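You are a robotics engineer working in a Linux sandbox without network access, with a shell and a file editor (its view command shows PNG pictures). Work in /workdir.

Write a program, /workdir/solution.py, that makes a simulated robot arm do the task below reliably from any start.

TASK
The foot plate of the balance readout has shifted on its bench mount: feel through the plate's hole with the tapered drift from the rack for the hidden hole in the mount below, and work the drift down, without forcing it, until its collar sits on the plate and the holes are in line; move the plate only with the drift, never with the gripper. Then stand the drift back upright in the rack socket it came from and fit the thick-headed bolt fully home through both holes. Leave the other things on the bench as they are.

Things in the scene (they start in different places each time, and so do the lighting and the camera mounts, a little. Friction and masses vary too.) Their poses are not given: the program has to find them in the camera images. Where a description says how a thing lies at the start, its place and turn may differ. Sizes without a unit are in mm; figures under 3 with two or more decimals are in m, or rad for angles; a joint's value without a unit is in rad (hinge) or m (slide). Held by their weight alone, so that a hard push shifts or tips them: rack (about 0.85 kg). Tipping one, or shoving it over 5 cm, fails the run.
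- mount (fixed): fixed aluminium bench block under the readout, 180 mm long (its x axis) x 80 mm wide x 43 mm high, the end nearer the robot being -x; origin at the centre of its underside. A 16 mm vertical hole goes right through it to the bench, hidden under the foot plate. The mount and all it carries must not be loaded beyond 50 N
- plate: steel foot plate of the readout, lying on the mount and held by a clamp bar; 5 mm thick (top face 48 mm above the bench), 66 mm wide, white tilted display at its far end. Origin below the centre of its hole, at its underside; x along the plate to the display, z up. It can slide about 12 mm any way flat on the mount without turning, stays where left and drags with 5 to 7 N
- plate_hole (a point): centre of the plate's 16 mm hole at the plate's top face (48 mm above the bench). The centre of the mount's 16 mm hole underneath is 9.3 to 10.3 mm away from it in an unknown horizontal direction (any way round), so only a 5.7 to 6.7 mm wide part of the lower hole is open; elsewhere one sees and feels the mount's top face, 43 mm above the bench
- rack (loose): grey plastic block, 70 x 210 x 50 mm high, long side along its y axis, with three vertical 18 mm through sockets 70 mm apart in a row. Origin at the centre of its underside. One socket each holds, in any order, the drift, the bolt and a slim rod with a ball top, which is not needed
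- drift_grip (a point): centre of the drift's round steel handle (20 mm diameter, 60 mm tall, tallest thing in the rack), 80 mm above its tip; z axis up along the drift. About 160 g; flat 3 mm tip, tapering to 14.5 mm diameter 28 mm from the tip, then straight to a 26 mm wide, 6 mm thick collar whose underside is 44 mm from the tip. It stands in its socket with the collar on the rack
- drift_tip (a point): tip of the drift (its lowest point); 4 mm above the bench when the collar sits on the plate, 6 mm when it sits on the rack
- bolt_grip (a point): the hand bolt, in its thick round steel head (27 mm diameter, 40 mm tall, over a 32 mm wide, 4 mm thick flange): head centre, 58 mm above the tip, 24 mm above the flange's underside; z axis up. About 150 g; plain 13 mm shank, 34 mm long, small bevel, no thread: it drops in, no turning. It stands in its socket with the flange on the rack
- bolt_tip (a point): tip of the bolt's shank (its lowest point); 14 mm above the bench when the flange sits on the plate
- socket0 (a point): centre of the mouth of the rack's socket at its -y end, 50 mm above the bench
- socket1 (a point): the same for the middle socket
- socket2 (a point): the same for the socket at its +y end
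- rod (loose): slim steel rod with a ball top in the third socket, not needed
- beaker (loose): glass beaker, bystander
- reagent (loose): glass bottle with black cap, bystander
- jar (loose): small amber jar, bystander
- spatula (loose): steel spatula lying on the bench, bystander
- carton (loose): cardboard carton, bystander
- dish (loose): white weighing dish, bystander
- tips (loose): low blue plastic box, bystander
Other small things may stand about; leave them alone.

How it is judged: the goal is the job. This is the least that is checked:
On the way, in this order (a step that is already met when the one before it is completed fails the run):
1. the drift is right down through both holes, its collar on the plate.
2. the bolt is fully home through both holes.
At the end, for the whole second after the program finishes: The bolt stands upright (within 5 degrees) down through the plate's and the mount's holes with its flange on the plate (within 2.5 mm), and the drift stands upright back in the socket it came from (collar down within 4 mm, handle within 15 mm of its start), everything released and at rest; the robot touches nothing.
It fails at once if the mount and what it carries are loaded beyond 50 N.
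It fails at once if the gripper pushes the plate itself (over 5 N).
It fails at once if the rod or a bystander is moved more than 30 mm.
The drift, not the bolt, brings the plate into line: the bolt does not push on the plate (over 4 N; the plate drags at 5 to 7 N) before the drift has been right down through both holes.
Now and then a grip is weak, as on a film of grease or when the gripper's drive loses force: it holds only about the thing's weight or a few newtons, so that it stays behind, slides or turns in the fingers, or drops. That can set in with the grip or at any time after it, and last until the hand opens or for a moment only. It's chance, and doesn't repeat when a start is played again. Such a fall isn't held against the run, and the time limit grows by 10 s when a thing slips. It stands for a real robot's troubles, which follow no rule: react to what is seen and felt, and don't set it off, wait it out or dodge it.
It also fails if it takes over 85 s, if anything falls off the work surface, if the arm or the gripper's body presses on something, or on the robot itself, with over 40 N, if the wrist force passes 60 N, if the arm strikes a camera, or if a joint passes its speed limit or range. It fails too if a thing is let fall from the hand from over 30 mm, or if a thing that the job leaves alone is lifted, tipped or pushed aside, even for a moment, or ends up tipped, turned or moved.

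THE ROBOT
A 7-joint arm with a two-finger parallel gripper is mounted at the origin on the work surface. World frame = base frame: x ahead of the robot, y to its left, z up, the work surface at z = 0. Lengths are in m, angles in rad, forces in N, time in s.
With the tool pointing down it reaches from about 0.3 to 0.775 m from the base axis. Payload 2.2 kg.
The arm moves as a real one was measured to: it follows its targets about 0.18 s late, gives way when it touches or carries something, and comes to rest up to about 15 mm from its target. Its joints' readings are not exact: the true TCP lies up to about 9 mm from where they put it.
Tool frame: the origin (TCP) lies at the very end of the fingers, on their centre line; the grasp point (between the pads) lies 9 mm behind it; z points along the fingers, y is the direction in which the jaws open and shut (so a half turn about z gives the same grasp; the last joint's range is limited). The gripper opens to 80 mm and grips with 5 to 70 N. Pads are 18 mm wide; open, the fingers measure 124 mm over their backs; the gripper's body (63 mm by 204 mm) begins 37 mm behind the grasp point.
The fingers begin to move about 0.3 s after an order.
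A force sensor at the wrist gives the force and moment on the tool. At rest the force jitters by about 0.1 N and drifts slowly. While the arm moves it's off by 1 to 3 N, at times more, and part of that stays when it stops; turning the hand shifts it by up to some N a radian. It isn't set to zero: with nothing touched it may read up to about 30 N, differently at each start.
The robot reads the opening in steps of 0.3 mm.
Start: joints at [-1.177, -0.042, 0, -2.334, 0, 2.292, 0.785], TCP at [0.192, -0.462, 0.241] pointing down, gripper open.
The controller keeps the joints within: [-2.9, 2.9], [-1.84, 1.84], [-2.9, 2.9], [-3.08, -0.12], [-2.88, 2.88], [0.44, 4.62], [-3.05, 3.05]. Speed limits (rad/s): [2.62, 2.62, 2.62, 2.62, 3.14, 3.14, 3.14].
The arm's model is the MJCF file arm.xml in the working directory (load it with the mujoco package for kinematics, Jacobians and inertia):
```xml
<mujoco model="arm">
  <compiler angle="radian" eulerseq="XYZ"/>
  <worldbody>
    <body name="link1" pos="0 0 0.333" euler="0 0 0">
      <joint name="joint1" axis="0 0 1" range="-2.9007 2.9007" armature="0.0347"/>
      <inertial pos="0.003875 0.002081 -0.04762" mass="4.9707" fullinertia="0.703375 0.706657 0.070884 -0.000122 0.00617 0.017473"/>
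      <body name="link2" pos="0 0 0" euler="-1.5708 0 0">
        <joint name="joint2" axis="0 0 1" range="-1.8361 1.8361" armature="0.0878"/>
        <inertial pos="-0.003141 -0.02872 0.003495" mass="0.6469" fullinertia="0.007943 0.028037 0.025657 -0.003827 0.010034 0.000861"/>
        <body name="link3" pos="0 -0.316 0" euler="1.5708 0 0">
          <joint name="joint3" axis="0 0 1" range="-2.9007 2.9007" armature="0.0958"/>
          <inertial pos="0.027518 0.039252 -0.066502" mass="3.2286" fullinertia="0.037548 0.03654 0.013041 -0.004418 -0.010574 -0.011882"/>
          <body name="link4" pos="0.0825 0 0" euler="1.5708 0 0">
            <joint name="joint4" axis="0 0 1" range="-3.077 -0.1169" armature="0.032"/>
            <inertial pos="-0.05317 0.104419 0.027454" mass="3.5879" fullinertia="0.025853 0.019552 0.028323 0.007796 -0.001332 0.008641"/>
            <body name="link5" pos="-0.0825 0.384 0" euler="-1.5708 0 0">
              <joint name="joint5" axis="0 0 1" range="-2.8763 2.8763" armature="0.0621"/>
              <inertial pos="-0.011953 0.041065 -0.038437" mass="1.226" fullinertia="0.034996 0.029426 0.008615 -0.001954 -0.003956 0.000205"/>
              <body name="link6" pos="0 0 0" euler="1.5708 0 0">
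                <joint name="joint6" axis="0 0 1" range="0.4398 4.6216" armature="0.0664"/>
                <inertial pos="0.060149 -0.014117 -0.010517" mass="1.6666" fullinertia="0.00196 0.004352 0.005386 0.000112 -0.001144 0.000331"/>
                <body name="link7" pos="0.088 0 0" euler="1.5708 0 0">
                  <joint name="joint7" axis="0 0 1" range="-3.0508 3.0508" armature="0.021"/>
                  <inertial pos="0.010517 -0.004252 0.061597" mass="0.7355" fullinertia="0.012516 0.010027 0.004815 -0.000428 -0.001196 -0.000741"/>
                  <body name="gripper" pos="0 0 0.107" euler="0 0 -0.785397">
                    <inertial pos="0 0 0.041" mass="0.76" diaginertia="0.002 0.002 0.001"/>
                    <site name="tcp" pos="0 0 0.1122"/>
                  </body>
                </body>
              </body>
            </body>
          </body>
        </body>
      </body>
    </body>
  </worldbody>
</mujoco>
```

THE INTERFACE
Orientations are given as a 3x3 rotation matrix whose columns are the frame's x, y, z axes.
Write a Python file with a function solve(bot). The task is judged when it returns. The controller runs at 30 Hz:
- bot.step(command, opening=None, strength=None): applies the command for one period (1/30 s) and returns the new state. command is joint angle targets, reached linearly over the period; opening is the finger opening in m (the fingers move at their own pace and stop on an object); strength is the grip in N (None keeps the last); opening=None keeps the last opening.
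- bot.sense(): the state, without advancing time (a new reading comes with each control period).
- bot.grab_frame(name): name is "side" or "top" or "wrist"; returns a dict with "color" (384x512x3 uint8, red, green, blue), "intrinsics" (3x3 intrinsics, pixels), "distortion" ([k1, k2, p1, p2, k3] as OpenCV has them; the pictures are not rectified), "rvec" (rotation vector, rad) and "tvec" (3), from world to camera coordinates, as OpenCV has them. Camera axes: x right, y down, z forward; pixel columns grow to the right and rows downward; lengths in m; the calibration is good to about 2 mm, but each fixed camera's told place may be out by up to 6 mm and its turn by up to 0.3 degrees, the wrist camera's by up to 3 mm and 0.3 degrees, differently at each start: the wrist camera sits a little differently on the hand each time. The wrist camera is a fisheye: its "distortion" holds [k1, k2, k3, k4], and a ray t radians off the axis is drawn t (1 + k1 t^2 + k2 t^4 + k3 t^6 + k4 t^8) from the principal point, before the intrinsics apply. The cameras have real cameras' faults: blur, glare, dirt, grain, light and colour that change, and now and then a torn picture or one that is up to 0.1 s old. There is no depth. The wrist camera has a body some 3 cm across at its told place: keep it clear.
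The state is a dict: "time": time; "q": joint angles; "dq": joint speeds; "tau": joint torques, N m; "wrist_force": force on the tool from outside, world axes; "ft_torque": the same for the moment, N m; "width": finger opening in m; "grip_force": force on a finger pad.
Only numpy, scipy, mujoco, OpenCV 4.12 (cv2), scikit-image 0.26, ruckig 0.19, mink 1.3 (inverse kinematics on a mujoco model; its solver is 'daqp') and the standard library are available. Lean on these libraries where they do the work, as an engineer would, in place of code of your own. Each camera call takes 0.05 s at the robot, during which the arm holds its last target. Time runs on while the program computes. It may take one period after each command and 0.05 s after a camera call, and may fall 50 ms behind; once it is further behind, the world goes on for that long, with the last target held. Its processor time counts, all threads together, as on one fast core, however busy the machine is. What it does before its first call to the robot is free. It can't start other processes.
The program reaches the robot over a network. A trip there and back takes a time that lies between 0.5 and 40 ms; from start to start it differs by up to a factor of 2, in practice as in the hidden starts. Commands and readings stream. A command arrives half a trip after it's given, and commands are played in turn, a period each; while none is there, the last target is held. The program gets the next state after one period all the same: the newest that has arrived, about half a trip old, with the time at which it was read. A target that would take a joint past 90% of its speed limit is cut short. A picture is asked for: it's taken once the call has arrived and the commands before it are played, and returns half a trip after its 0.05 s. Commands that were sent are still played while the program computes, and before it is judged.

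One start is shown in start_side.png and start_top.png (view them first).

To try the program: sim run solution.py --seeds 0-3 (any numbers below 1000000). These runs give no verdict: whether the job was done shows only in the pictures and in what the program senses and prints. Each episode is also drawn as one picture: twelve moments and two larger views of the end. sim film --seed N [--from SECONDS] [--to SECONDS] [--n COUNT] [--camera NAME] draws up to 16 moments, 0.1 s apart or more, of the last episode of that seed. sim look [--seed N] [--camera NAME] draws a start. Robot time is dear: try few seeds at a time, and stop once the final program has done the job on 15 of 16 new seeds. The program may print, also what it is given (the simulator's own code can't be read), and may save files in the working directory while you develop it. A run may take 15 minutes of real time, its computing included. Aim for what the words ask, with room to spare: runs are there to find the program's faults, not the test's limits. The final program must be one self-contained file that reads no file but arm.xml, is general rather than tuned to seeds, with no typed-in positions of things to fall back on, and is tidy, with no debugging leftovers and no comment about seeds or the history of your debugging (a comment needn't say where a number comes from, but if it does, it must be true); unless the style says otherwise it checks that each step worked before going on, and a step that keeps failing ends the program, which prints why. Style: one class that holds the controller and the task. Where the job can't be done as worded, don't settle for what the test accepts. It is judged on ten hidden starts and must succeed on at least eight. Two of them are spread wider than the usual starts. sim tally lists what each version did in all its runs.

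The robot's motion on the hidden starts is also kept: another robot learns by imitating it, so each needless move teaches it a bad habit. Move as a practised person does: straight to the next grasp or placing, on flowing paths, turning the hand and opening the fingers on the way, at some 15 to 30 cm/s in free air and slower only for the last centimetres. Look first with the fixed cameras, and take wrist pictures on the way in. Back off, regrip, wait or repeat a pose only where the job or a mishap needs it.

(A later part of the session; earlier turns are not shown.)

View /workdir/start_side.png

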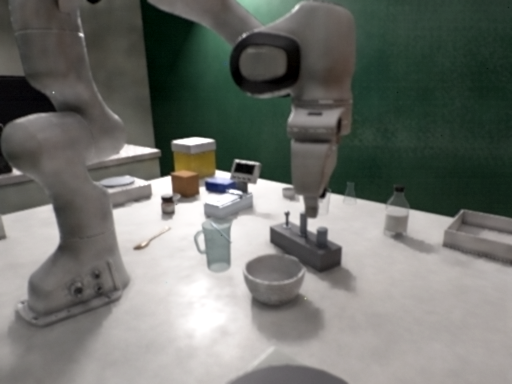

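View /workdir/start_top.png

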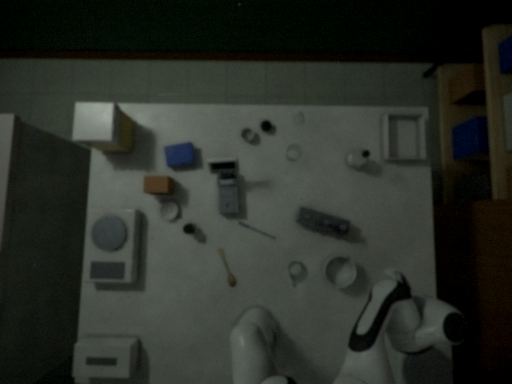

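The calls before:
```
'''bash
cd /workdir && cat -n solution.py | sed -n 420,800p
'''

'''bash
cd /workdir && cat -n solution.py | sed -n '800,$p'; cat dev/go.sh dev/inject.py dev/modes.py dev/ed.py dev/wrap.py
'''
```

```text
   420	            hidden |= inside & (along[:, 0] > -0.1)
   421	        return hidden
   422	
   423	    def behind_hand(self, view, points):
   424	        """Which world points the gripper or the held tool hides in a wrist picture."""
   425	        local = (points - view.hand[0]) @ view.hand[1]
   426	        hidden = self.behind_gripper(local)
   427	        if self.held:
   428	            tool, pose = self.held.tool, self.held.pose
   429	            seen = (np.vstack([self.mount.eye, local]) - pose[:3]) @ about_y(pose[3]) + tool.grip * UP
   430	            hidden |= behind_tool(tool, seen[0], seen[1:])
   431	        return hidden
   432	
   433	    def outline(self, view, model, pose):
   434	        """The model's visible edge points in the picture: pixels, normals, pose Jacobian, polarity."""
   435	        axes, step = view.turn(pose[3]), 1e-4
   436	        edges = model((view.eye - pose[:3]) @ axes)
   437	        if not len(edges):
   438	            return np.zeros((0, 2)), np.zeros((0, 2)), np.zeros((0, 2, 4)), np.zeros(0, bool)
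   439	        points = edges[:, :3] @ axes.T + pose[:3]
   440	        nudged = [points + step * e for e in np.eye(3)]
   441	        nudged += [edges[:, :3] @ view.turn(pose[3] + step).T + pose[:3], points + step * edges[:, 3:6] @ axes.T]
   442	        pixels, *moved = self.project(view, np.array([points] + nudged))
   443	        rates = (np.stack(moved, axis=-1) - pixels[..., None]) / step
   444	        normals = rates[:, ::-1, 4] * [-1, 1] / (np.linalg.norm(rates[:, :, 4], axis=1, keepdims=True) + 1e-9)
   445	        seen = np.all((pixels > 4) & (pixels < np.array(view.shade.shape[::-1]) - 5), axis=1)
   446	        if view.hides:
   447	            seen &= ~view.hides(points)
   448	        return pixels[seen], normals[seen], rates[seen, :, :4], edges[seen, 6] > 0
   449	
   450	    @staticmethod
   451	    def contrast(view, blur, pixels, normals, dark):
   452	        """Edge strength from 0 to 1, one row for each set of pixels."""
   453	        slope = cv2.remap(view.slopes[blur], pixels.astype(np.float32).reshape(-1, len(normals), 2), None,
   454	                          cv2.INTER_LINEAR)
   455	        across = slope[..., 0] * normals[:, 0] + slope[..., 1] * normals[:, 1]
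   456	        across = np.where(dark, np.maximum(across, 0), np.abs(across))
   457	        return across / (across + 0.04)
   458	
   459	    def fit(self, view, model, prior, cov, draws=2000):
   460	        """Fit a model's edges to a picture, by sampling and then least squares: pose, covariance, score."""
   461	        pose, information, scatter = prior.copy(), np.linalg.inv(cov), np.linalg.cholesky(cov)
   462	        for blur, count in ((SOFT, draws), (SHARP, 500), (None, 0), (None, 0), (None, 0)):
   463	            pixels, normals, rates, dark = self.outline(view, model, pose)
   464	            if len(pixels) < 15:
   465	                return prior, cov, 0.0
   466	            rows = np.einsum("ni,nij->nj", normals, rates)
   467	            if blur is None:
   468	                offsets = np.arange(-2, 2.01, 0.25)
   469	                profile = self.contrast(view, SHARP, pixels + offsets[:, None, None] * normals, normals, dark)
   470	                peaks = profile[1:-1] * ((profile[1:-1] >= profile[2:]) & (profile[1:-1] > profile[:-2]))
   471	                best = np.argmax(peaks / (1 + 0.5 * offsets[1:-1, None] ** 2), axis=0)
   472	                residual = offsets[1:-1][best]
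   473	                weight = peaks[best, np.arange(len(best))] / (1 + (residual / 0.7) ** 2) ** 2
   474	                total = information + rows.T * weight @ rows
   475	                pose += np.linalg.solve(total, rows.T @ (weight * residual) - information @ (pose - prior))
   476	            elif np.sum((rows @ scatter) ** 2) / len(rows) > blur ** 2:
   477	                shifts, some = DRAWS[:count] @ scatter.T, slice(None, None, 1 + len(pixels) // 120)
   478	                tried = pixels[some] + (shifts @ rates[some].reshape(-1, 4).T).reshape(count, -1, 2)
   479	                stray = pose + shifts - prior
   480	                merit = self.contrast(view, blur, tried, normals[some], dark[some]).mean(axis=1)
   481	                pose += shifts[np.argmax(merit - 0.004 * np.sum(stray @ information * stray, axis=1))]
   482	                scatter = np.linalg.cholesky(np.linalg.inv(information + rows.T @ rows / len(rows)))
   483	        return pose, np.linalg.inv(total), self.contrast(view, SHARP, pixels, normals, dark).mean()
   484	
   485	    def track(self, thing, view):
   486	        """Update a thing's pose from a wrist picture; returns where this picture shows it, or None."""
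   487	        hand = np.r_[view.hand[0], np.arctan2(view.hand[1][1, 0], view.hand[1][0, 0])]
   488	        if thing.seen_from is not None:
   489	            travel = np.linalg.norm((hand - thing.seen_from) * [1, 1, 1, 0.1])
   490	            thing.cov = thing.cov + spread(0.012, 0.012, 0.003, 0.02) * travel ** 2
   491	        thing.seen_from = hand
   492	        sweep = np.r_[view.twist[:3] + np.cross(view.twist[3:], thing.pose[:3] - hand[:3]), view.twist[5]]
   493	        loose = thing.cov + np.outer(sweep, sweep) * 0.025 ** 2 + spread(0.0003, 0.0003, 0.0015, 0.003)
   494	        pose, cov, score = self.fit(view, thing.edges, thing.pose, loose)
   495	        if score < GOOD_FIT:
   496	            pose, cov, score = self.fit(view, thing.edges, thing.pose, loose + spread(0.012, 0.012, 0, 0.04), 6000)
   497	            if score < GOOD_FIT + 0.1:
   498	                return None
   499	            thing.cov, loose = (c + spread(0.012, 0.012, 0, 0.04) for c in (thing.cov, loose))
   500	        gain = thing.cov @ np.linalg.inv(loose)
   501	        thing.pose = thing.pose + gain @ (pose - thing.pose)
   502	        thing.cov = thing.cov - gain @ (loose - cov) @ gain.T
   503	        return pose
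   504	
   505	    # ---------------------------------------------------------------- finding things
   506	
   507	    def scan(self, view, picture, rate, degrees, count):
   508	        """The best-rated places within reach, in overhead maps of the top picture: rating, (x, y, yaw)."""
   509	        cell, half = 0.004, 160
   510	        x, y = np.meshgrid(*[np.arange(-half, half + 1) * cell] * 2, indexing="ij")
   511	        in_map = np.hypot(x, y) < half * cell - 0.125
   512	        x = x + 0.5
   513	        in_reach = in_map & (np.hypot(x, y) > 0.3) & (np.hypot(x, y) < 0.95) & (x > 0.2)
   514	        maps, best, best_yaw = {}, np.full(x.shape, -np.inf), np.zeros(x.shape)
   515	
   516	        def box(turned, turn, z, centre, size):
   517	            if z not in maps:
   518	                corners = np.array([[0, 0], [0, -1], [-1, -1], [-1, 0]]) % len(x)
   519	                pixels = self.project(view, np.array([[x[i, j], y[i, j], z] for i, j in corners]))
   520	                warp = cv2.getPerspectiveTransform(pixels.astype(np.float32), corners[:, ::-1].astype(np.float32))
   521	                maps[z] = cv2.warpPerspective(picture, warp, x.shape, borderMode=cv2.BORDER_REPLICATE)
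   522	            if z not in turned:
   523	                turned[z] = cv2.warpAffine(maps[z], turn, x.shape, flags=cv2.INTER_LINEAR | cv2.WARP_INVERSE_MAP,
   524	                                           borderMode=cv2.BORDER_REPLICATE)
   525	            mean = cv2.blur(turned[z], tuple(round(s / cell) | 1 for s in size[::-1]))
   526	            return np.roll(mean, [-round(c / cell) for c in centre], (0, 1))
   527	
   528	        for yaw in degrees:
   529	            turn = cv2.getRotationMatrix2D((half, half), yaw, 1)
   530	            rating = cv2.warpAffine(rate(partial(box, {}, turn)), turn, x.shape)
   531	            better = in_reach & (rating > best)
   532	            best[better], best_yaw[better] = rating[better], np.radians(yaw)
   533	        peaks = in_reach & (best == maximum_filter(best, 15))
   534	        return sorted(zip(best[peaks], np.c_[x[peaks], y[peaks], best_yaw[peaks]]), key=lambda p: -p[0])[:count]
   535	
   536	    @staticmethod
   537	    def rate_rack(box):
   538	        """An evenly dark oblong, lighter all round."""
   539	        def border(margin):
   540	            return np.array([box(0.04, (s * (0.036 + margin), y), (0.012, 0.06)) for s in (-1, 1) for y in (-0.07, 0, 0.07)]
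   541	                            + [box(0.04, (0, s * (0.106 + margin)), (0.06, 0.012)) for s in (-1, 1)])
   542	        inside, outside = border(-0.011), border(0.011)
   543	        steps = np.concatenate([outside - inside, outside - inside.max(axis=0)])
   544	        return np.mean(np.sign(steps) * np.sqrt(np.abs(steps)), axis=0) - inside.std(axis=0)
   545	
   546	    @staticmethod
   547	    def rate_screen(box):
   548	        """A dark screen in a white frame."""
   549	        frame = [box(0.139, (s * 0.02, 0), (0.004, 0.076)) for s in (-1, 1)]
   550	        frame += [box(0.139, (0, s * 0.052), (0.02, 0.004)) for s in (-1, 1)]
   551	        return np.min(frame, axis=0) - np.max([box(0.139, (0, y), (0.012, 0.028)) for y in (-0.028, 0, 0.028)], axis=0)
   552	
   553	    @staticmethod
   554	    def rate_cap(box):
   555	        """A small dark disc."""
   556	        around = [box(BOTTLE_TOP, 0.028 * heading(a)[:2], (0.012, 0.012)) for a in np.arange(8) * np.pi / 4]
   557	        return np.min(around, axis=0) - box(BOTTLE_TOP, (0, 0), (0.02, 0.02))
   558	
   559	    def survey(self):
   560	        """Find the readout, the rack with its tools, and any bottle that could be in the hand's way."""
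   561	        frames = [self.bot.grab_frame("top") for _ in range(3)]
   562	        colour = np.median([f["color"] for f in frames], axis=0).astype(np.float32)
   563	        top, wrist = self.make_view({**frames[0], "color": colour}), self.wrist_view()
   564	        colour = cv2.GaussianBlur(colour, (0, 0), 0.7)
   565	        lightness = np.log(np.max(colour / np.median(colour[130:280, 150:380], axis=(0, 1)), axis=2) + 0.05)
   566	        scan = partial(self.scan, top, lightness)
   567	        without_glints = cv2.morphologyEx(lightness, cv2.MORPH_OPEN, np.ones((9, 9)))
   568	        if not (self.find_plate(scan, top) and self.find_rack(partial(self.scan, top, without_glints), top, wrist)):
   569	            return False
   570	        self.identify(wrist, self.rack.pose)
   571	        self.bottles = [place[:2] for rating, place in scan(self.rate_cap, [0], 6) if rating > 0.25
   572	                        and not self.on_readout(place) and not self.within(place, self.rack.pose, 0, 0.045, 0.115)]
   573	        return True
   574	
   575	    @staticmethod
   576	    def within(place, pose, middle, half_x, half_y):
   577	        x, y = (place[:2] - pose[:2]) @ about_z(pose[3])[:2, :2]
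   578	        return abs(x - middle) < half_x and abs(y) < half_y
   579	
   580	    def on_readout(self, place):
   581	        return self.within(place, self.plate.pose, 0.07, 0.13, 0.06)
   582	
   583	    def find_plate(self, scan, top):
   584	        found = []
   585	        for rating, (x, y, yaw) in scan(self.rate_screen, range(-60, 61, 8), 3):
   586	            swing = 0.07 * np.r_[-SCREEN_REACH * heading(yaw + np.pi / 2), 1]
   587	            swing = np.outer(swing, swing)
   588	            guess = np.r_[[x, y, PLATE_TOP] - SCREEN_REACH * heading(yaw), yaw]
   589	            pose, _, score = self.fit(top, plate_edges, guess, spread(0.003, 0.003, 0.0003, 0.01) + swing)
   590	            found.append((score + min(rating, 0.5) / 2, pose, spread(0.006, 0.006, 0.0005, 0.02) + swing / 3))
   591	        score, pose, cov = max(found, key=lambda f: f[0])
   592	        self.plate = SimpleNamespace(pose=pose, cov=cov, edges=plate_edges, seen_from=None)
   593	        return score > GOOD_FIT
   594	
   595	    def find_rack(self, scan, top, wrist):
   596	        """Shadows stretch the rack in the top picture, so several places round each match are tried."""
   597	        places = [place for _, place in scan(self.rate_rack, range(-90, 90, 9), 6) if not self.on_readout(place)]
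   598	        rough, found = [], []
   599	        for (x, y, yaw), along, across in product(places[:4], (-0.05, -0.025, 0, 0.025, 0.05), (-0.012, 0.012)):
   600	            guess = np.r_[[x, y, RACK_TOP] + about_z(yaw) @ [across, along, 0], yaw]
   601	            pose, _, score = self.fit(top, rack_edges, guess, spread(0.008, 0.008, 0.0003, 0.07), draws=700)
   602	            rough.append((score, pose))
   603	        for score, pose in sorted(rough, key=lambda r: -r[0]):
   604	            if len(found) < 4 and all(np.linalg.norm((pose - f[2]) * [1, 1, 1, 0.1]) > 0.008 for f in found):
   605	                near, _, near_score = self.fit(wrist, rack_edges, pose, spread(0.007, 0.007, 0.001, 0.04), draws=4000)
   606	                found.append((score + max(near_score, CHANCE_FIT), near if near_score > GOOD_FIT else pose, pose))
   607	        score, pose, _ = max(found, key=lambda f: f[0], default=(0, None, None))
   608	        self.rack = SimpleNamespace(pose=pose, cov=spread(0.004, 0.004, 0.001, 0.02), edges=self.loaded_rack_edges,
   609	                                    seen_from=None)
   610	        return score > GOOD_FIT + CHANCE_FIT
   611	
   612	    def loaded_rack_edges(self, eye):
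   613	        """The rack with the drift and the bolt in it, or the mouth of the socket whose tool is out."""
   614	        edges = [rack_edges(eye)]
   615	        for tool in (DRIFT, BOLT):
   616	            offset = (self.socket_of(tool) - self.rack.pose[:3]) @ about_z(self.rack.pose[3])
   617	            stand = self.stands[tool.name]
   618	            at_home = stand and np.allclose(stand(), self.socket_of(tool))
   619	            part = tool_edges(tool, eye - offset)[::2] if at_home else ring(0.0093, 0, 32, 1)
   620	            edges.append(part + np.r_[offset, np.zeros(4)])
   621	        return np.vstack(edges)
   622	
   623	    @staticmethod
   624	    def socket_at(rack_pose, index):
   625	        return rack_pose[:3] + (index - 1) * SOCKET_PITCH * heading(rack_pose[3] + np.pi / 2)
   626	
   627	    def identify(self, view, rack_pose):
   628	        """Add up how well each tool's outline matches what stands in each socket."""
   629	        for socket in range(3):
   630	            pose, scores = np.r_[self.socket_at(rack_pose, socket), 0], []
   631	            for tool in TOOLS:
   632	                pixels, normals, rates, dark = self.outline(view, partial(tool_edges, tool), pose)
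   633	                if len(pixels) > 15:
   634	                    shifted = pixels + np.einsum("nij,kj->kni", rates, DRAWS[:40] * [0.001, 0.001, 0.001, 0])
   635	                    scores.append(self.contrast(view, SHARP, shifted, normals, dark).mean(axis=1).max())
   636	            if len(scores) == len(TOOLS):
   637	                self.likeness[:, socket] += scores
   638	
   639	    def socket_of(self, tool):
   640	        order = max(permutations(range(3)), key=lambda sockets: self.likeness[range(3), sockets].sum())
   641	        return self.socket_at(self.rack.pose, order[TOOLS.index(tool)])
   642	
   643	    def vote_for_lens(self, view, plate_pose):
   644	        """Rate each way the lower hole could lie by the step to dark across its rim, seen through the plate."""
   645	        centre = plate_pose[:3] - PLATE_THICKNESS * UP
   646	        slant = (view.eye - centre) / (view.eye - centre)[2] - UP
   647	        grid = np.mgrid[-8:8.1:0.5, -8:8.1:0.5, 0:1].reshape(3, -1).T / 1000
   648	        farthest = np.linalg.norm([grid, grid + PLATE_THICKNESS * slant], axis=2).max(axis=0)
   649	        grid = grid[(farthest < HOLE_RADIUS) & ~view.hides(centre + grid)]
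   650	        if np.linalg.norm(slant) > 0.6 or len(grid) < 150:
   651	            return
   652	        pixels = self.project(view, centre + grid)[None].astype(np.float32)
   653	        shade = cv2.remap(view.shade, pixels, None, cv2.INTER_CUBIC)[0]
   654	        lower = HOLE_OFFSET * np.array([heading(angle) for angle in self.lens_angles])
   655	        inside = HOLE_RADIUS - np.linalg.norm(grid - lower[:, None], axis=2)
   656	        band, step = np.exp(-0.5 * (inside / 0.002) ** 2), np.clip(inside / 0.001, -1, 1)
   657	        pattern = band * (step - np.average(step, axis=1, weights=band, keepdims=True))
   658	        sharpness = 1 / (1 + (np.linalg.norm(view.twist[:3]) / 0.1) ** 2)
   659	        self.lens_votes -= sharpness * pattern @ shade / np.linalg.norm(pattern, axis=1)
   660	
   661	    @property
   662	    def lens_angle(self):
   663	        return self.lens_angles[np.argmax(self.lens_votes)]
   664	
   665	    def hold(self, tool, pose, slipped=False):
   666	        self.held = SimpleNamespace(tool=tool, pose=pose, gripped_at=pose, slipped=slipped, doubts=0)
   667	        self.stands[tool.name] = None
   668	
   669	    def grip_lost(self):
   670	        return self.held is not None and self.state["width"] < self.held.tool.width - 0.004
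   671	
   672	    def weigh_fit(self, view, model, prior, cov):
   673	        """Fit a model and total the edge evidence for it: evidence, pose, score."""
   674	        pose, _, score = self.fit(view, model, prior, cov, draws=600)
   675	        return (score - CHANCE_FIT) * len(self.outline(view, model, pose)[0]), pose, score
   676	
   677	    def check_grip(self, view):
   678	        """Update the tool's pose in the hand; False once two pictures running show that it has moved."""
   679	        held, tool, height = self.held, self.held.tool, view.hand[0][2]
   680	        view = self.in_hand_frame(view, lambda local: self.behind_gripper(local) | (local[:, 2] + height < RACK_TOP))
   681	        weigh = partial(self.weigh_fit, view, partial(tool_edges, tool, low=-tool.length, origin=tool.grip))
   682	        evidence, pose, score = weigh(held.gripped_at, spread(0.0005, 0.0005, 0.0004, 0.006))
   683	        slid = max((weigh(held.gripped_at - [0, 0, drop, 0], spread(0.0004, 0.0003, 0.005, 0.006))
   684	                    for drop in (0, 0.012, 0.024)), key=lambda f: f[0])
   685	        turned = weigh(held.gripped_at, spread(0.0004, 0.0003, 0.001, 0.07))
   686	        moved_evidence, moved, _ = turned if turned[0] > slid[0] + 5 else slid
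   687	        shifted = np.linalg.norm((moved - pose) * [1, 1, 1, 0.07]) > 0.0025
   688	        if shifted and moved_evidence > evidence + (4 if held.slipped else 7):
   689	            held.doubts += 1
   690	            if held.doubts > 1:
   691	                self.hold(tool, moved, slipped=True)
   692	                return False
   693	        else:
   694	            held.doubts = 0
   695	            if score > GOOD_FIT:
   696	                held.pose = (held.pose + pose) / 2
   697	        return True
   698	
   699	    def height_in(self, tool, mouth):
   700	        """How far the tool's collar stands above a hole's mouth, or None if it is not seen there."""
   701	        view, model, prior = self.wrist_view(), partial(tool_edges, tool), np.r_[mouth, 0]
   702	        home = self.weigh_fit(view, model, prior, spread(0.001, 0.001, 0.0007, 0.001))
   703	        proud = max((self.weigh_fit(view, model, prior + [0, 0, z, 0], spread(0.001, 0.001, 0.005, 0.001))
   704	                     for z in (0.008, 0.02, 0.032)), key=lambda f: f[0])
   705	        _, pose, score = proud if proud[0] > home[0] + 10 else home
   706	        return pose[2] - mouth[2] if score > 0.33 else None
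   707	
   708	    # ---------------------------------------------------------------- moving in free air
   709	
   710	    def clearances(self, poses, skip=None):
   711	        """For each pose, part of the hand and obstacle: the gap in plan, and the TCP height that clears it."""
   712	        obstacles = [(xy, 0.033, BOTTLE_TOP) for xy in self.bottles]
   713	        for y in np.linspace(-0.039, 0.039, 4):
   714	            centre = self.plate.pose[:3] + about_z(self.plate.pose[3]) @ [0.158, y, 0]
   715	            obstacles.append((centre[:2], 0.03, DISPLAY_TOP))
   716	        for tool in TOOLS:
   717	            if tool is not skip and self.stands[tool.name]:
   718	                obstacles.append((self.stands[tool.name]()[:2], 0.014, RACK_TOP + tool.top))
   719	        hand = [(0, 0.012, 0.045, 0.0), (0, 0.0315, 0.102, PALM_HEIGHT), (0.065, 0.032, 0.018, 0.07)]
   720	        if self.held:
   721	            hand.append((0, 0.016, 0.016, self.tip_in_hand[2]))
   722	        c, s, gaps, heights = np.cos(poses[:, 3]), np.sin(poses[:, 3]), [], []
   723	        for centre, radius, top in obstacles:
   724	            dx, dy = (centre - poses[:, :2]).T
   725	            for middle, half_x, half_y, bottom in hand:
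   726	                gaps.append(np.hypot(np.maximum(np.abs(c * dx + s * dy - middle) - half_x, 0),
   727	                                     np.maximum(np.abs(c * dy - s * dx) - half_y, 0)) - radius)
   728	                heights.append(top - bottom + 0.012)
   729	        return np.transpose(gaps), np.array(heights)
   730	
   731	    def free_yaw(self, tool, seat, preferred):
   732	        """The hand's turn nearest to the preferred one that keeps it clear with the tool at its seat."""
   733	        yaws = preferred + np.radians(np.arange(-120, 61, 5))
   734	        yaws = yaws[np.pi / 4 + np.arctan2(seat[1], seat[0]) - yaws > -2.85]
   735	        height = seat[2] + tool.grip - PAD_HEIGHT
   736	        gaps, heights = self.clearances(np.c_[np.tile([*seat[:2], height], (len(yaws), 1)), yaws], skip=tool)
   737	        room = np.min(gaps[:, heights > height], axis=1, initial=1)
   738	        return yaws[np.argmin(np.abs(yaws - preferred) + 100 * np.maximum(0.024 - room, 0))]
   739	
   740	    def plan_flight(self, end):
   741	        """Lay overlapping strokes up, across and down to a pose; returns the time of arrival."""
   742	        def duration(distance):
   743	            return max(abs(distance) / 0.17, np.sqrt(8 * abs(distance)), 0.3)
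   744	
   745	        start, u = self.goal, np.linspace(0, 1, 80)
   746	        shift = (end - start) * [1, 1, 0, 1]
   747	        length = np.linalg.norm(shift[:2])
   748	        across = max(duration(length), abs(shift[3]) / 1.15)
   749	        gaps, heights = self.clearances(start + np.outer(ease(u), shift))
   750	        deck = max(self.rack.pose[2], self.plate.pose[2]) - self.tip_in_hand[2]
   751	        floor = np.max(np.where(gaps < 0.01, heights, 0), axis=1, initial=deck + 0.006)
   752	        away = np.minimum(ease(u), 1 - ease(u)) * length
   753	        floor = np.maximum(floor, np.where(away > 0.08, deck + 0.045, 0))
   754	        floor[away < (0.002 if self.held else 0.004)] = 0
   755	        cruise = max(floor.max() + 0.006, start[2], end[2])
   756	
   757	        def time_to_clear(height):
   758	            rise = max(cruise - height, 1e-6)
   759	            needed = np.interp((floor - height) / rise, ease(u), u) * duration(rise)
   760	            return rise, np.where(floor > height, needed, -np.inf)
   761	
   762	        rise, needed = time_to_clear(start[2])
   763	        set_off = max(np.max(needed - u * across), 0)
   764	        fall, needed = time_to_clear(end[2])
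   765	        arrive = set_off + max(np.max(needed + u * across), across + 0.15)
   766	        falling = max(duration(fall), min(0.6 * across, arrive - set_off - across + 0.5))
   767	        arrive = max(arrive + 0.5 * (falling - duration(fall)), falling)
   768	        self.stroke(rise * UP, duration(rise))
   769	        self.stroke(shift, across, set_off)
   770	        return self.stroke(-fall * UP, falling, arrive - falling)
   771	
   772	    def fly(self, aim, thing, study=None, early=0.15):
   773	        """Go to the pose aim(), correcting it from wrist pictures of a thing on the way in.
   774	
   775	        Returns a little early, so that the next step runs on from this one. False if the held
   776	        tool is lost, or slips before it has left the place it was taken from.
   777	        """
   778	        start, last_look = self.goal, self.now
   779	        arrival, end = self.plan_flight(aim()), self.goal
   780	        self.touching = False
   781	        while self.now < arrival - early or np.trace(thing.cov[:2, :2]) > 0.0012 ** 2 or self.held and self.held.doubts:
   782	            if self.now > arrival + 2:
   783	                raise RuntimeError("the wrist camera cannot find the place to go to")
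   784	            self.tick()
   785	            if np.linalg.norm(self.force) > 25:
   786	                self.halt()
   787	                self.let_up()
   788	                self.wait(0.4)
   789	                raise RuntimeError("the hand has run into something")
   790	            if self.grip_lost():
   791	                return False
   792	            here = self.reference(self.now)
   793	            near = np.linalg.norm((here - end) * [1, 1, 0, 0.15]) < 0.15
   794	            pause = 0 if self.held and self.held.doubts else 0.2 if near else 0.35
   795	            if self.now - last_look < pause or not (near or self.held):
   796	                continue
   797	            view, last_look = self.wrist_view(), self.now
   798	            if self.held and not self.check_grip(view) and np.linalg.norm((here - start)[:2]) < 0.003:
   799	                return False
   800	            pose = self.track(thing, view) if near else None
```

```text
   800	            pose = self.track(thing, view) if near else None
   801	            if pose is not None and study:
   802	                study(view, pose)
   803	            change = aim() - self.goal
   804	            if np.linalg.norm(change[:2]) > 0.04:
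   805	                self.halt()
   806	                arrival, end = self.plan_flight(aim()), self.goal
   807	            else:
   808	                self.stroke(change, np.clip(arrival - self.now, 0.35, 0.7))
   809	        return True
   810	
   811	    def hand_pose(self, tip, yaw):
   812	        return np.r_[tip - about_z(yaw) @ self.tip_in_hand, yaw]
   813	
   814	    # ---------------------------------------------------------------- working by feel
   815	
   816	    def give_way(self, wanted=np.zeros(3)):
   817	        """A sideways velocity that yields to the sideways force."""
   818	        side = (self.force + wanted) * [1, 1, 0]
   819	        size = np.linalg.norm(side)
   820	        return side / max(size, 1e-6) * np.clip(0.003 * (size - 0.8), 0, 0.012)
   821	
   822	    def bear_down(self, speed, limit):
   823	        """A downward velocity that fades as the upward force nears a limit."""
   824	        return -speed * np.clip(2 * (1 - self.force[2] / limit), -1, 1) * UP
   825	
   826	    def stalled(self, force):
   827	        return self.force[2] > force and self.tips[0][2] - self.tips[-1][2] < 0.0003
   828	
   829	    def let_up(self, shift=np.zeros(3)):
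   830	        """Stop pushing: bring the reference back to where the tool is."""
   831	        self.press_wanted = np.zeros(3)
   832	        self.stroke(self.hand_pose(self.tip + shift, self.goal[3]) - self.goal, 0.25)
   833	
   834	    def feel_around(self, path, speed=0.009):
   835	        """Slide the tip lightly along a path until it drops; False if it never does."""
   836	        level, here = self.tip[2], self.hand_pose(path[0], self.goal[3])
   837	        self.stroke((here - self.goal) * [1, 1, 0, 0], 0.45)
   838	        reached = np.r_[0, np.cumsum(np.linalg.norm(np.diff(path, axis=0), axis=1))]
   839	        start, last = self.now + 0.45, path[0]
   840	        while (self.now - start) * speed < reached[-1] and not self.grip_lost():
   841	            point = np.array([np.interp((self.now - start) * speed, reached, p) for p in path.T])
   842	            self.creep((point - last) / PERIOD + self.bear_down(0.006, 3.0)
   843	                       + (self.give_way() if np.linalg.norm(self.force[:2]) > 3.5 else 0))
   844	            last = point
   845	            if self.tip[2] < level - 0.0018:
   846	                self.let_up(-0.002 * UP)
   847	                return True
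   848	        return False
   849	
   850	    def enter(self, mouth, depth, speed, search):
   851	        """Lower the tip a given depth into a hole, feeling along search(depth reached) where it lands."""
   852	        deadline = self.now + 20
   853	        while (reached := mouth[2] - self.tip[2]) < depth:
   854	            if reached < -0.004 and not self.touching:
   855	                self.force_zero = np.mean(self.forces, axis=0)
   856	            else:
   857	                self.touching = True
   858	            self.creep(self.bear_down(speed, 5.0) + self.touching * self.give_way())
   859	            if self.now > deadline or self.grip_lost():
   860	                return False
   861	            if self.stalled(3.0) and not self.feel_around(search(reached)):
   862	                return False
   863	        return True
   864	
   865	    def spiral(self, centre, radius):
   866	        angle = np.linspace(0, 2 * np.pi * radius / 0.002, 120)
   867	        return centre + np.array([heading(a) * radius * a / angle[-1] for a in angle])
   868	
   869	    def sink(self, mouth, speed, limit, steer=None):
   870	        """Lower the entered tool until it stops; returns how far short of its collar it seems to be."""
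   871	        length, moved_at, self.touching = self.held.tool.length, self.now, True
   872	        while True:
   873	            left = length - (mouth[2] - self.tip[2])
   874	            if not self.stalled(0):
   875	                moved_at = self.now
   876	            seated = left < 0.003 and self.stalled(0.4 * limit)
   877	            if seated or self.now > moved_at + 1.5 or left < -0.04 or self.grip_lost():
   878	                return left
   879	            down = self.bear_down(np.interp(left, [0.005, 0.017], [0.012, speed]), limit)
   880	            self.press_wanted[2] = -np.clip(0.7 * self.force[2], 0, 0.6 * limit)
   881	            self.creep(down + (steer(length - left, -down[2]) if steer else self.give_way()))
   882	
   883	    def draw_out(self, height=0.014):
   884	        """Start the held tool up out of its hole without dragging on it."""
   885	        end = self.stroke(height * UP, 0.6, wait=0.1)
   886	        while self.now < end - 0.3:
   887	            self.creep(self.give_way())
   888	
   889	    def shut_fingers(self):
   890	        self.opening, deadline, widths = 0.0, self.now + 1.5, deque([np.inf], maxlen=3)
   891	        while self.now < deadline and not (self.state["grip_force"] > 2 and np.ptp(widths) < 0.0004):
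   892	            self.tick()
   893	            widths.append(self.state["width"])
   894	
   895	    def open_fingers(self, tool):
   896	        self.opening, deadline = tool.width + FINGER_ROOM, self.now + 1.5
   897	        while self.now < deadline and self.state["width"] < tool.width + 0.008:
   898	            self.tick()
   899	
   900	    def release(self, place):
   901	        """Let go of the tool, which is then taken to stand at a place."""
   902	        tool = self.held.tool
   903	        self.let_up()
   904	        self.open_fingers(tool)
   905	        self.held, self.touching, self.stands[tool.name] = None, False, place.mouth
   906	
   907	    # ---------------------------------------------------------------- the task
   908	
   909	    def pick(self, tool, place):
   910	        """Take a tool by its handle where it stands; False if the fingers do not shut on it."""
   911	        def aim():
   912	            return np.r_[place.mouth() + (tool.grip - PAD_HEIGHT) * UP, place.yaw()]
   913	
   914	        self.opening = tool.width + FINGER_ROOM
   915	        self.fly(aim, place.thing, place.study, early=0.3)
   916	        place.study = None
   917	        self.shut_fingers()
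   918	        if abs(self.state["width"] - tool.width) > 0.003:
   919	            self.open_fingers(tool)
   920	            return False
   921	        position, axes, _ = self.kinematics(self.state["q"])
   922	        x, _, z = (place.mouth() + tool.grip * UP - position) @ axes
   923	        self.hold(tool, np.array([x, 0, z, 0]))
   924	        self.let_up()
   925	        return True
   926	
   927	    def line_up_plate(self, place):
   928	        """Feel the drift through both holes, work it down to its collar and start it out again."""
   929	        hole = place.mouth()
   930	
   931	        def search(reached):
   932	            sweep = np.radians(np.r_[np.linspace(0, 50, 6), np.linspace(50, -400, 46)])
   933	            rim = [hole + 0.0058 * heading(self.lens_angle + a) for a in sweep]
   934	            return np.array([hole] * int(reached < 0.6 * PLATE_THICKNESS) + rim)
   935	
   936	        def bearing():
   937	            return heading(np.arctan2(*(self.tip - hole)[1::-1]))
   938	
   939	        def steer(depth, descent):
   940	            """Follow the taper towards the lower hole, then lean on so that no step is left between the holes."""
   941	            leaning = depth > 0.033 and np.linalg.norm((self.tip - hole)[:2]) < 0.018 and not self.held.slipped
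   942	            self.press_wanted[:2] = 9.5 * bearing()[:2] * leaning
   943	            if leaning:
   944	                return self.give_way(10 * bearing())
   945	            return 0.2 * descent * bearing() * (0.01 < depth < 0.033) + self.give_way()
   946	
   947	        if not self.enter(hole, 0.0085, 0.016, search):
   948	            return False
   949	        for _ in range(3):
   950	            left = self.sink(hole, 0.018, 18, steer)
   951	            if left > 0.009:
   952	                return False
   953	            self.plate.pose[:2] = (hole + HOLE_OFFSET * bearing())[:2]
   954	            self.plate.cov = self.plate.cov + spread(0.0015, 0.0015, 0, 0)
   955	            if abs(left) < 0.003 and not self.held.slipped:
   956	                self.let_up(-0.002 * bearing())
   957	                self.draw_out()
   958	                return True
   959	            self.release(place)
   960	            if not self.pick(DRIFT, place):
   961	                break
   962	        return False
   963	
   964	    def stand(self, place):
   965	        """Lower the held tool into a hole down to its collar and let go."""
   966	        hole, tool = place.mouth(), self.held.tool
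   967	        if not self.enter(hole, 0.007, 0.022, lambda _: self.spiral(hole, 0.005)):
   968	            return False
   969	        if self.sink(hole, 0.05, 10) > 0.015:
   970	            return False
   971	        self.release(place)
   972	        return self.is_home(tool, place)
   973	
   974	    def is_home(self, tool, place):
   975	        heights = (self.height_in(tool, place.mouth()) for _ in range(3))
   976	        return any(height is not None and height < 0.0025 for height in heights)
   977	
   978	    def set_back(self, source):
   979	        """Stand a tool that slid in the fingers back in its hole, to be gripped afresh."""
   980	        self.stroke((self.hand_pose(source.mouth(), self.goal[3]) - self.goal) * [1, 1, 0, 0], 0.3)
   981	        self.wait(0.3)
   982	        self.stand(source)
   983	
   984	    def transfer(self, tool, source, target, insert, offset=lambda: 0, study=None):
   985	        """Bring a tool from where it stands to a hole and insert it, trying again after a mishap."""
   986	        def aim():
   987	            return self.hand_pose(target.mouth() + offset() + 0.010 * UP, target.yaw())
   988	
   989	        for _ in range(5):
   990	            if not self.held and not any(self.pick(tool, source) for _ in range(2)):
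   991	                raise RuntimeError(f"the {tool.name} does not stand where it should; it may have fallen")
   992	            arrived = self.fly(aim, target.thing, study)
   993	            if arrived and insert(target):
   994	                return
   995	            self.halt()
   996	            if self.grip_lost():
   997	                source = min(source, target, key=lambda place: np.linalg.norm((place.mouth() - self.tip)[:2]))
   998	                self.release(source)
   999	                if source is target and self.is_home(tool, target):
  1000	                    return
  1001	            elif not arrived:
  1002	                self.set_back(source)
  1003	            elif self.held:
  1004	                self.let_up()
  1005	                self.draw_out()
  1006	            else:
  1007	                source = target
  1008	        raise RuntimeError(f"the {tool.name} will not go home")
  1009	
  1010	    def place(self, tool, thing, mouth, preferred_yaw, study=None):
  1011	        return SimpleNamespace(thing=thing, mouth=mouth, study=study,
  1012	                               yaw=lambda: self.free_yaw(tool, mouth(), preferred_yaw))
  1013	
  1014	    def run(self):
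  1015	        if not any(self.survey() for _ in range(3)):
  1016	            raise RuntimeError("the rack cannot be found")
  1017	        self.tick()
  1018	        way = self.plate.pose[:3] - self.socket_of(DRIFT)
  1019	        yaw = np.arctan2(way[1], way[0])
  1020	        hole = self.place(BOLT, self.plate, lambda: self.plate.pose[:3].copy(), yaw)
  1021	        drift_socket = self.place(DRIFT, self.rack, partial(self.socket_of, DRIFT), yaw, self.identify)
  1022	        bolt_socket = self.place(BOLT, self.rack, partial(self.socket_of, BOLT), yaw)
  1023	
  1024	        self.transfer(DRIFT, drift_socket, hole, self.line_up_plate,
  1025	                      lambda: 0.0043 * heading(self.lens_angle), self.vote_for_lens)
  1026	        self.transfer(DRIFT, hole, drift_socket, self.stand)
  1027	        self.transfer(BOLT, bolt_socket, hole, self.stand)
  1028	        self.stroke(0.06 * UP, 0.8)
  1029	        self.wait(0.9)
  1030	
  1031	
  1032	def solve(bot):
  1033	    try:
  1034	        PlateFitter(bot).run()
  1035	    except RuntimeError as reason:
  1036	        print(f"Stopped: {reason}.")
#!/bin/bash
cd /workdir; (sed '/^def solve/,$d' solution.py; echo "TRACED='survey fly pick feel_around enter release set_back'.split()"; cat dev/wrap.py $2) > dev/logged.py; dev/run.sh dev/logged.py $1 r | grep -v -e '^  printed:' -e 'drawn, picture'

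# development only: grip faults injected between the program and the robot
_step=Tap.step
def step(s,c,opening,strength):
    st=s.b.sense(); ctl=Dev.me; h=ctl.held
    if not hasattr(s,'mode'): s.mode=MODES[int(abs(s.frames[0][2]['tvec'][0])*1e8%1e6)]; s.n=0; s.done=False; print('MODE',s.mode)
    name,trig,act,dur=s.mode; ent=sum(e[0]=='enter' for e in ctl.ev)
    if not s.done and s.n==0 and h and h.tool.name==name and eval(trig,dict(z=ctl.tip[2],ent=ent,v=np.linalg.norm(ctl.tips[-1][:2]-ctl.tips[-2][:2])*30,vz=(ctl.tips[-1][2]-ctl.tips[-2][2])*30)): s.n=dur; print('inject at',st['time'])
    if s.n>0:
        s.n-=1; s.done=True
        if opening>0: s.n=0
        elif act=='weak': strength=5
        else: opening=h.tool.width+act if h else opening
    return _step(s,c,opening,strength)
Tap.step=step
_init=Dev.__init__
def init(s,b): Dev.me=s; _init(s,b)
Dev.__init__=init
import pickle,sys
M=eval(sys.argv[1]); key=lambda s:int(abs(pickle.load(open(f'/workdir/data/s{s}.pkl','rb'))['top'][0]['tvec'][0])*1e8%1e6)
open('/tmp/modes.py','w').write('\nMODES=%r\n'%{key(s):m for s,m in M.items()}+open('/workdir/dev/inject.py').read())
class Ed:
    def __init__(s,fn='/workdir/solution.py'): s.fn=fn; s.t=open(fn).read()
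    def r(s,a,b):
        assert s.t.count(a)==1,(s.t.count(a),a); s.t=s.t.replace(a,b)
    def between(s,a,b,new):
        i=s.t.index(a); j=s.t.index(b,i); s.t=s.t[:i]+new+s.t[j:]
    def save(s): open(s.fn,'w').write(s.t)

import pickle, copy, traceback
class Tap:
    def __init__(s,bot): s.b=bot; s.frames=[]; s.cmd=None
    def sense(s): return s.b.sense()
    def step(s,c,*a): s.cmd=c; return s.b.step(c,*a)
    def grab_frame(s,n):
        st=s.b.sense(); f=s.b.grab_frame(n); s.frames.append((n,st,f)); return f
class Dev(PlateFitter):
    log=[]; ev=[]; fits=[]
    def tick(s,lead=0.):
        ref=s.reference(s.now); st=s.state; p=s.kinematics(st['q'])[0]; F=s.force; tip=s.tip; pt=s.tip_in_hand
        super().tick(lead)
        s.log.append(dict(t=st['time'],ref=ref,p=p,tip=tip,rtip=ref[:3]+about_z(ref[3])@pt,F=F,w=st['width'],g=st['grip_force'],cmd=s.bot.cmd,q=st['q'],dq=st['dq'],M=st['ft_torque'],press=s.press.copy(),raw=st['wrist_force']))
    def track(s,thing,view):
        r=super().track(thing,view); s.fits.append(dict(k='rack' if thing is s.rack else 'plate',t=s.now,i=len(s.bot.frames)-1,seen=r,pose=thing.pose.copy(),cov=thing.cov.copy(),score=s.sc[-1],held=copy.deepcopy(s.held),lens=s.lens_votes.copy())); return r
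    sc=[]
    def fit(s,*a,**k):
        r=super().fit(*a,**k); s.sc.append(r[2]); return r
    def check_grip(s,view):
        n=len(s.sc); r=super().check_grip(view)
        if view is not None: s.fits.append(dict(k='grip',t=s.now,i=len(s.bot.frames)-1,held=copy.deepcopy(s.held),score=s.sc[n:],ok=r))
        return r
    def height_in(s,tool,mouth):
        n=len(s.sc); r=super().height_in(tool,mouth); print('height',tool.name,r and round(r*1e3,1),np.round(s.sc[n:],2)); return r
    def sink(s,*a):
        r=super().sink(*a); print('left %.1f'%(r*1e3),'F',np.round(s.force,1),'off',np.round((s.tip-a[0])[:2]*1e3,1),'lens %d felt %d'%(np.degrees(s.lens_angle),np.degrees(np.arctan2(*(s.tip-a[0])[1::-1]))%360) if len(a)>3 else '', 'SLIPPED'*s.held.slipped); return r
def _wrap(n):
    def f(s,*a,**k):
        t=s.now; r=getattr(PlateFitter,n)(s,*a,**k); s.ev.append((n,t,s.now,r if isinstance(r,(bool,np.bool_)) else None,s.tip,s.plate.pose.copy() if s.plate else None,s.lens_angle)); return r
    setattr(Dev,n,f)
for _n in TRACED:
    if hasattr(PlateFitter,_n): _wrap(_n)
def solve(bot):
    tap=Tap(bot); c=Dev(tap)
    try: c.run(); print('DONE')
    except RuntimeError as e: print('STOPPED',e)
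    except BaseException: print(traceback.format_exc()[-900:])
    finally:
        for n in ('top','side','wrist'):
            try: tap.grab_frame(n)
            except BaseException: pass
        key='%06d'%(abs(tap.frames[0][2]['tvec'][0])*1e8%1e6); print('KEY',key)
        print(' '.join('%s%s@%.1f'%(e[0],'' if e[3] in(None,True) else '!FAIL',e[2]) for e in c.ev))
        pickle.dump(dict(frames=tap.frames,log=c.log,ev=c.ev,fits=c.fits,mount=c.mount,bottles=c.bottles,like=c.likeness,votes=c.lens_votes),open(f'data/g{key}.pkl','wb'))
```

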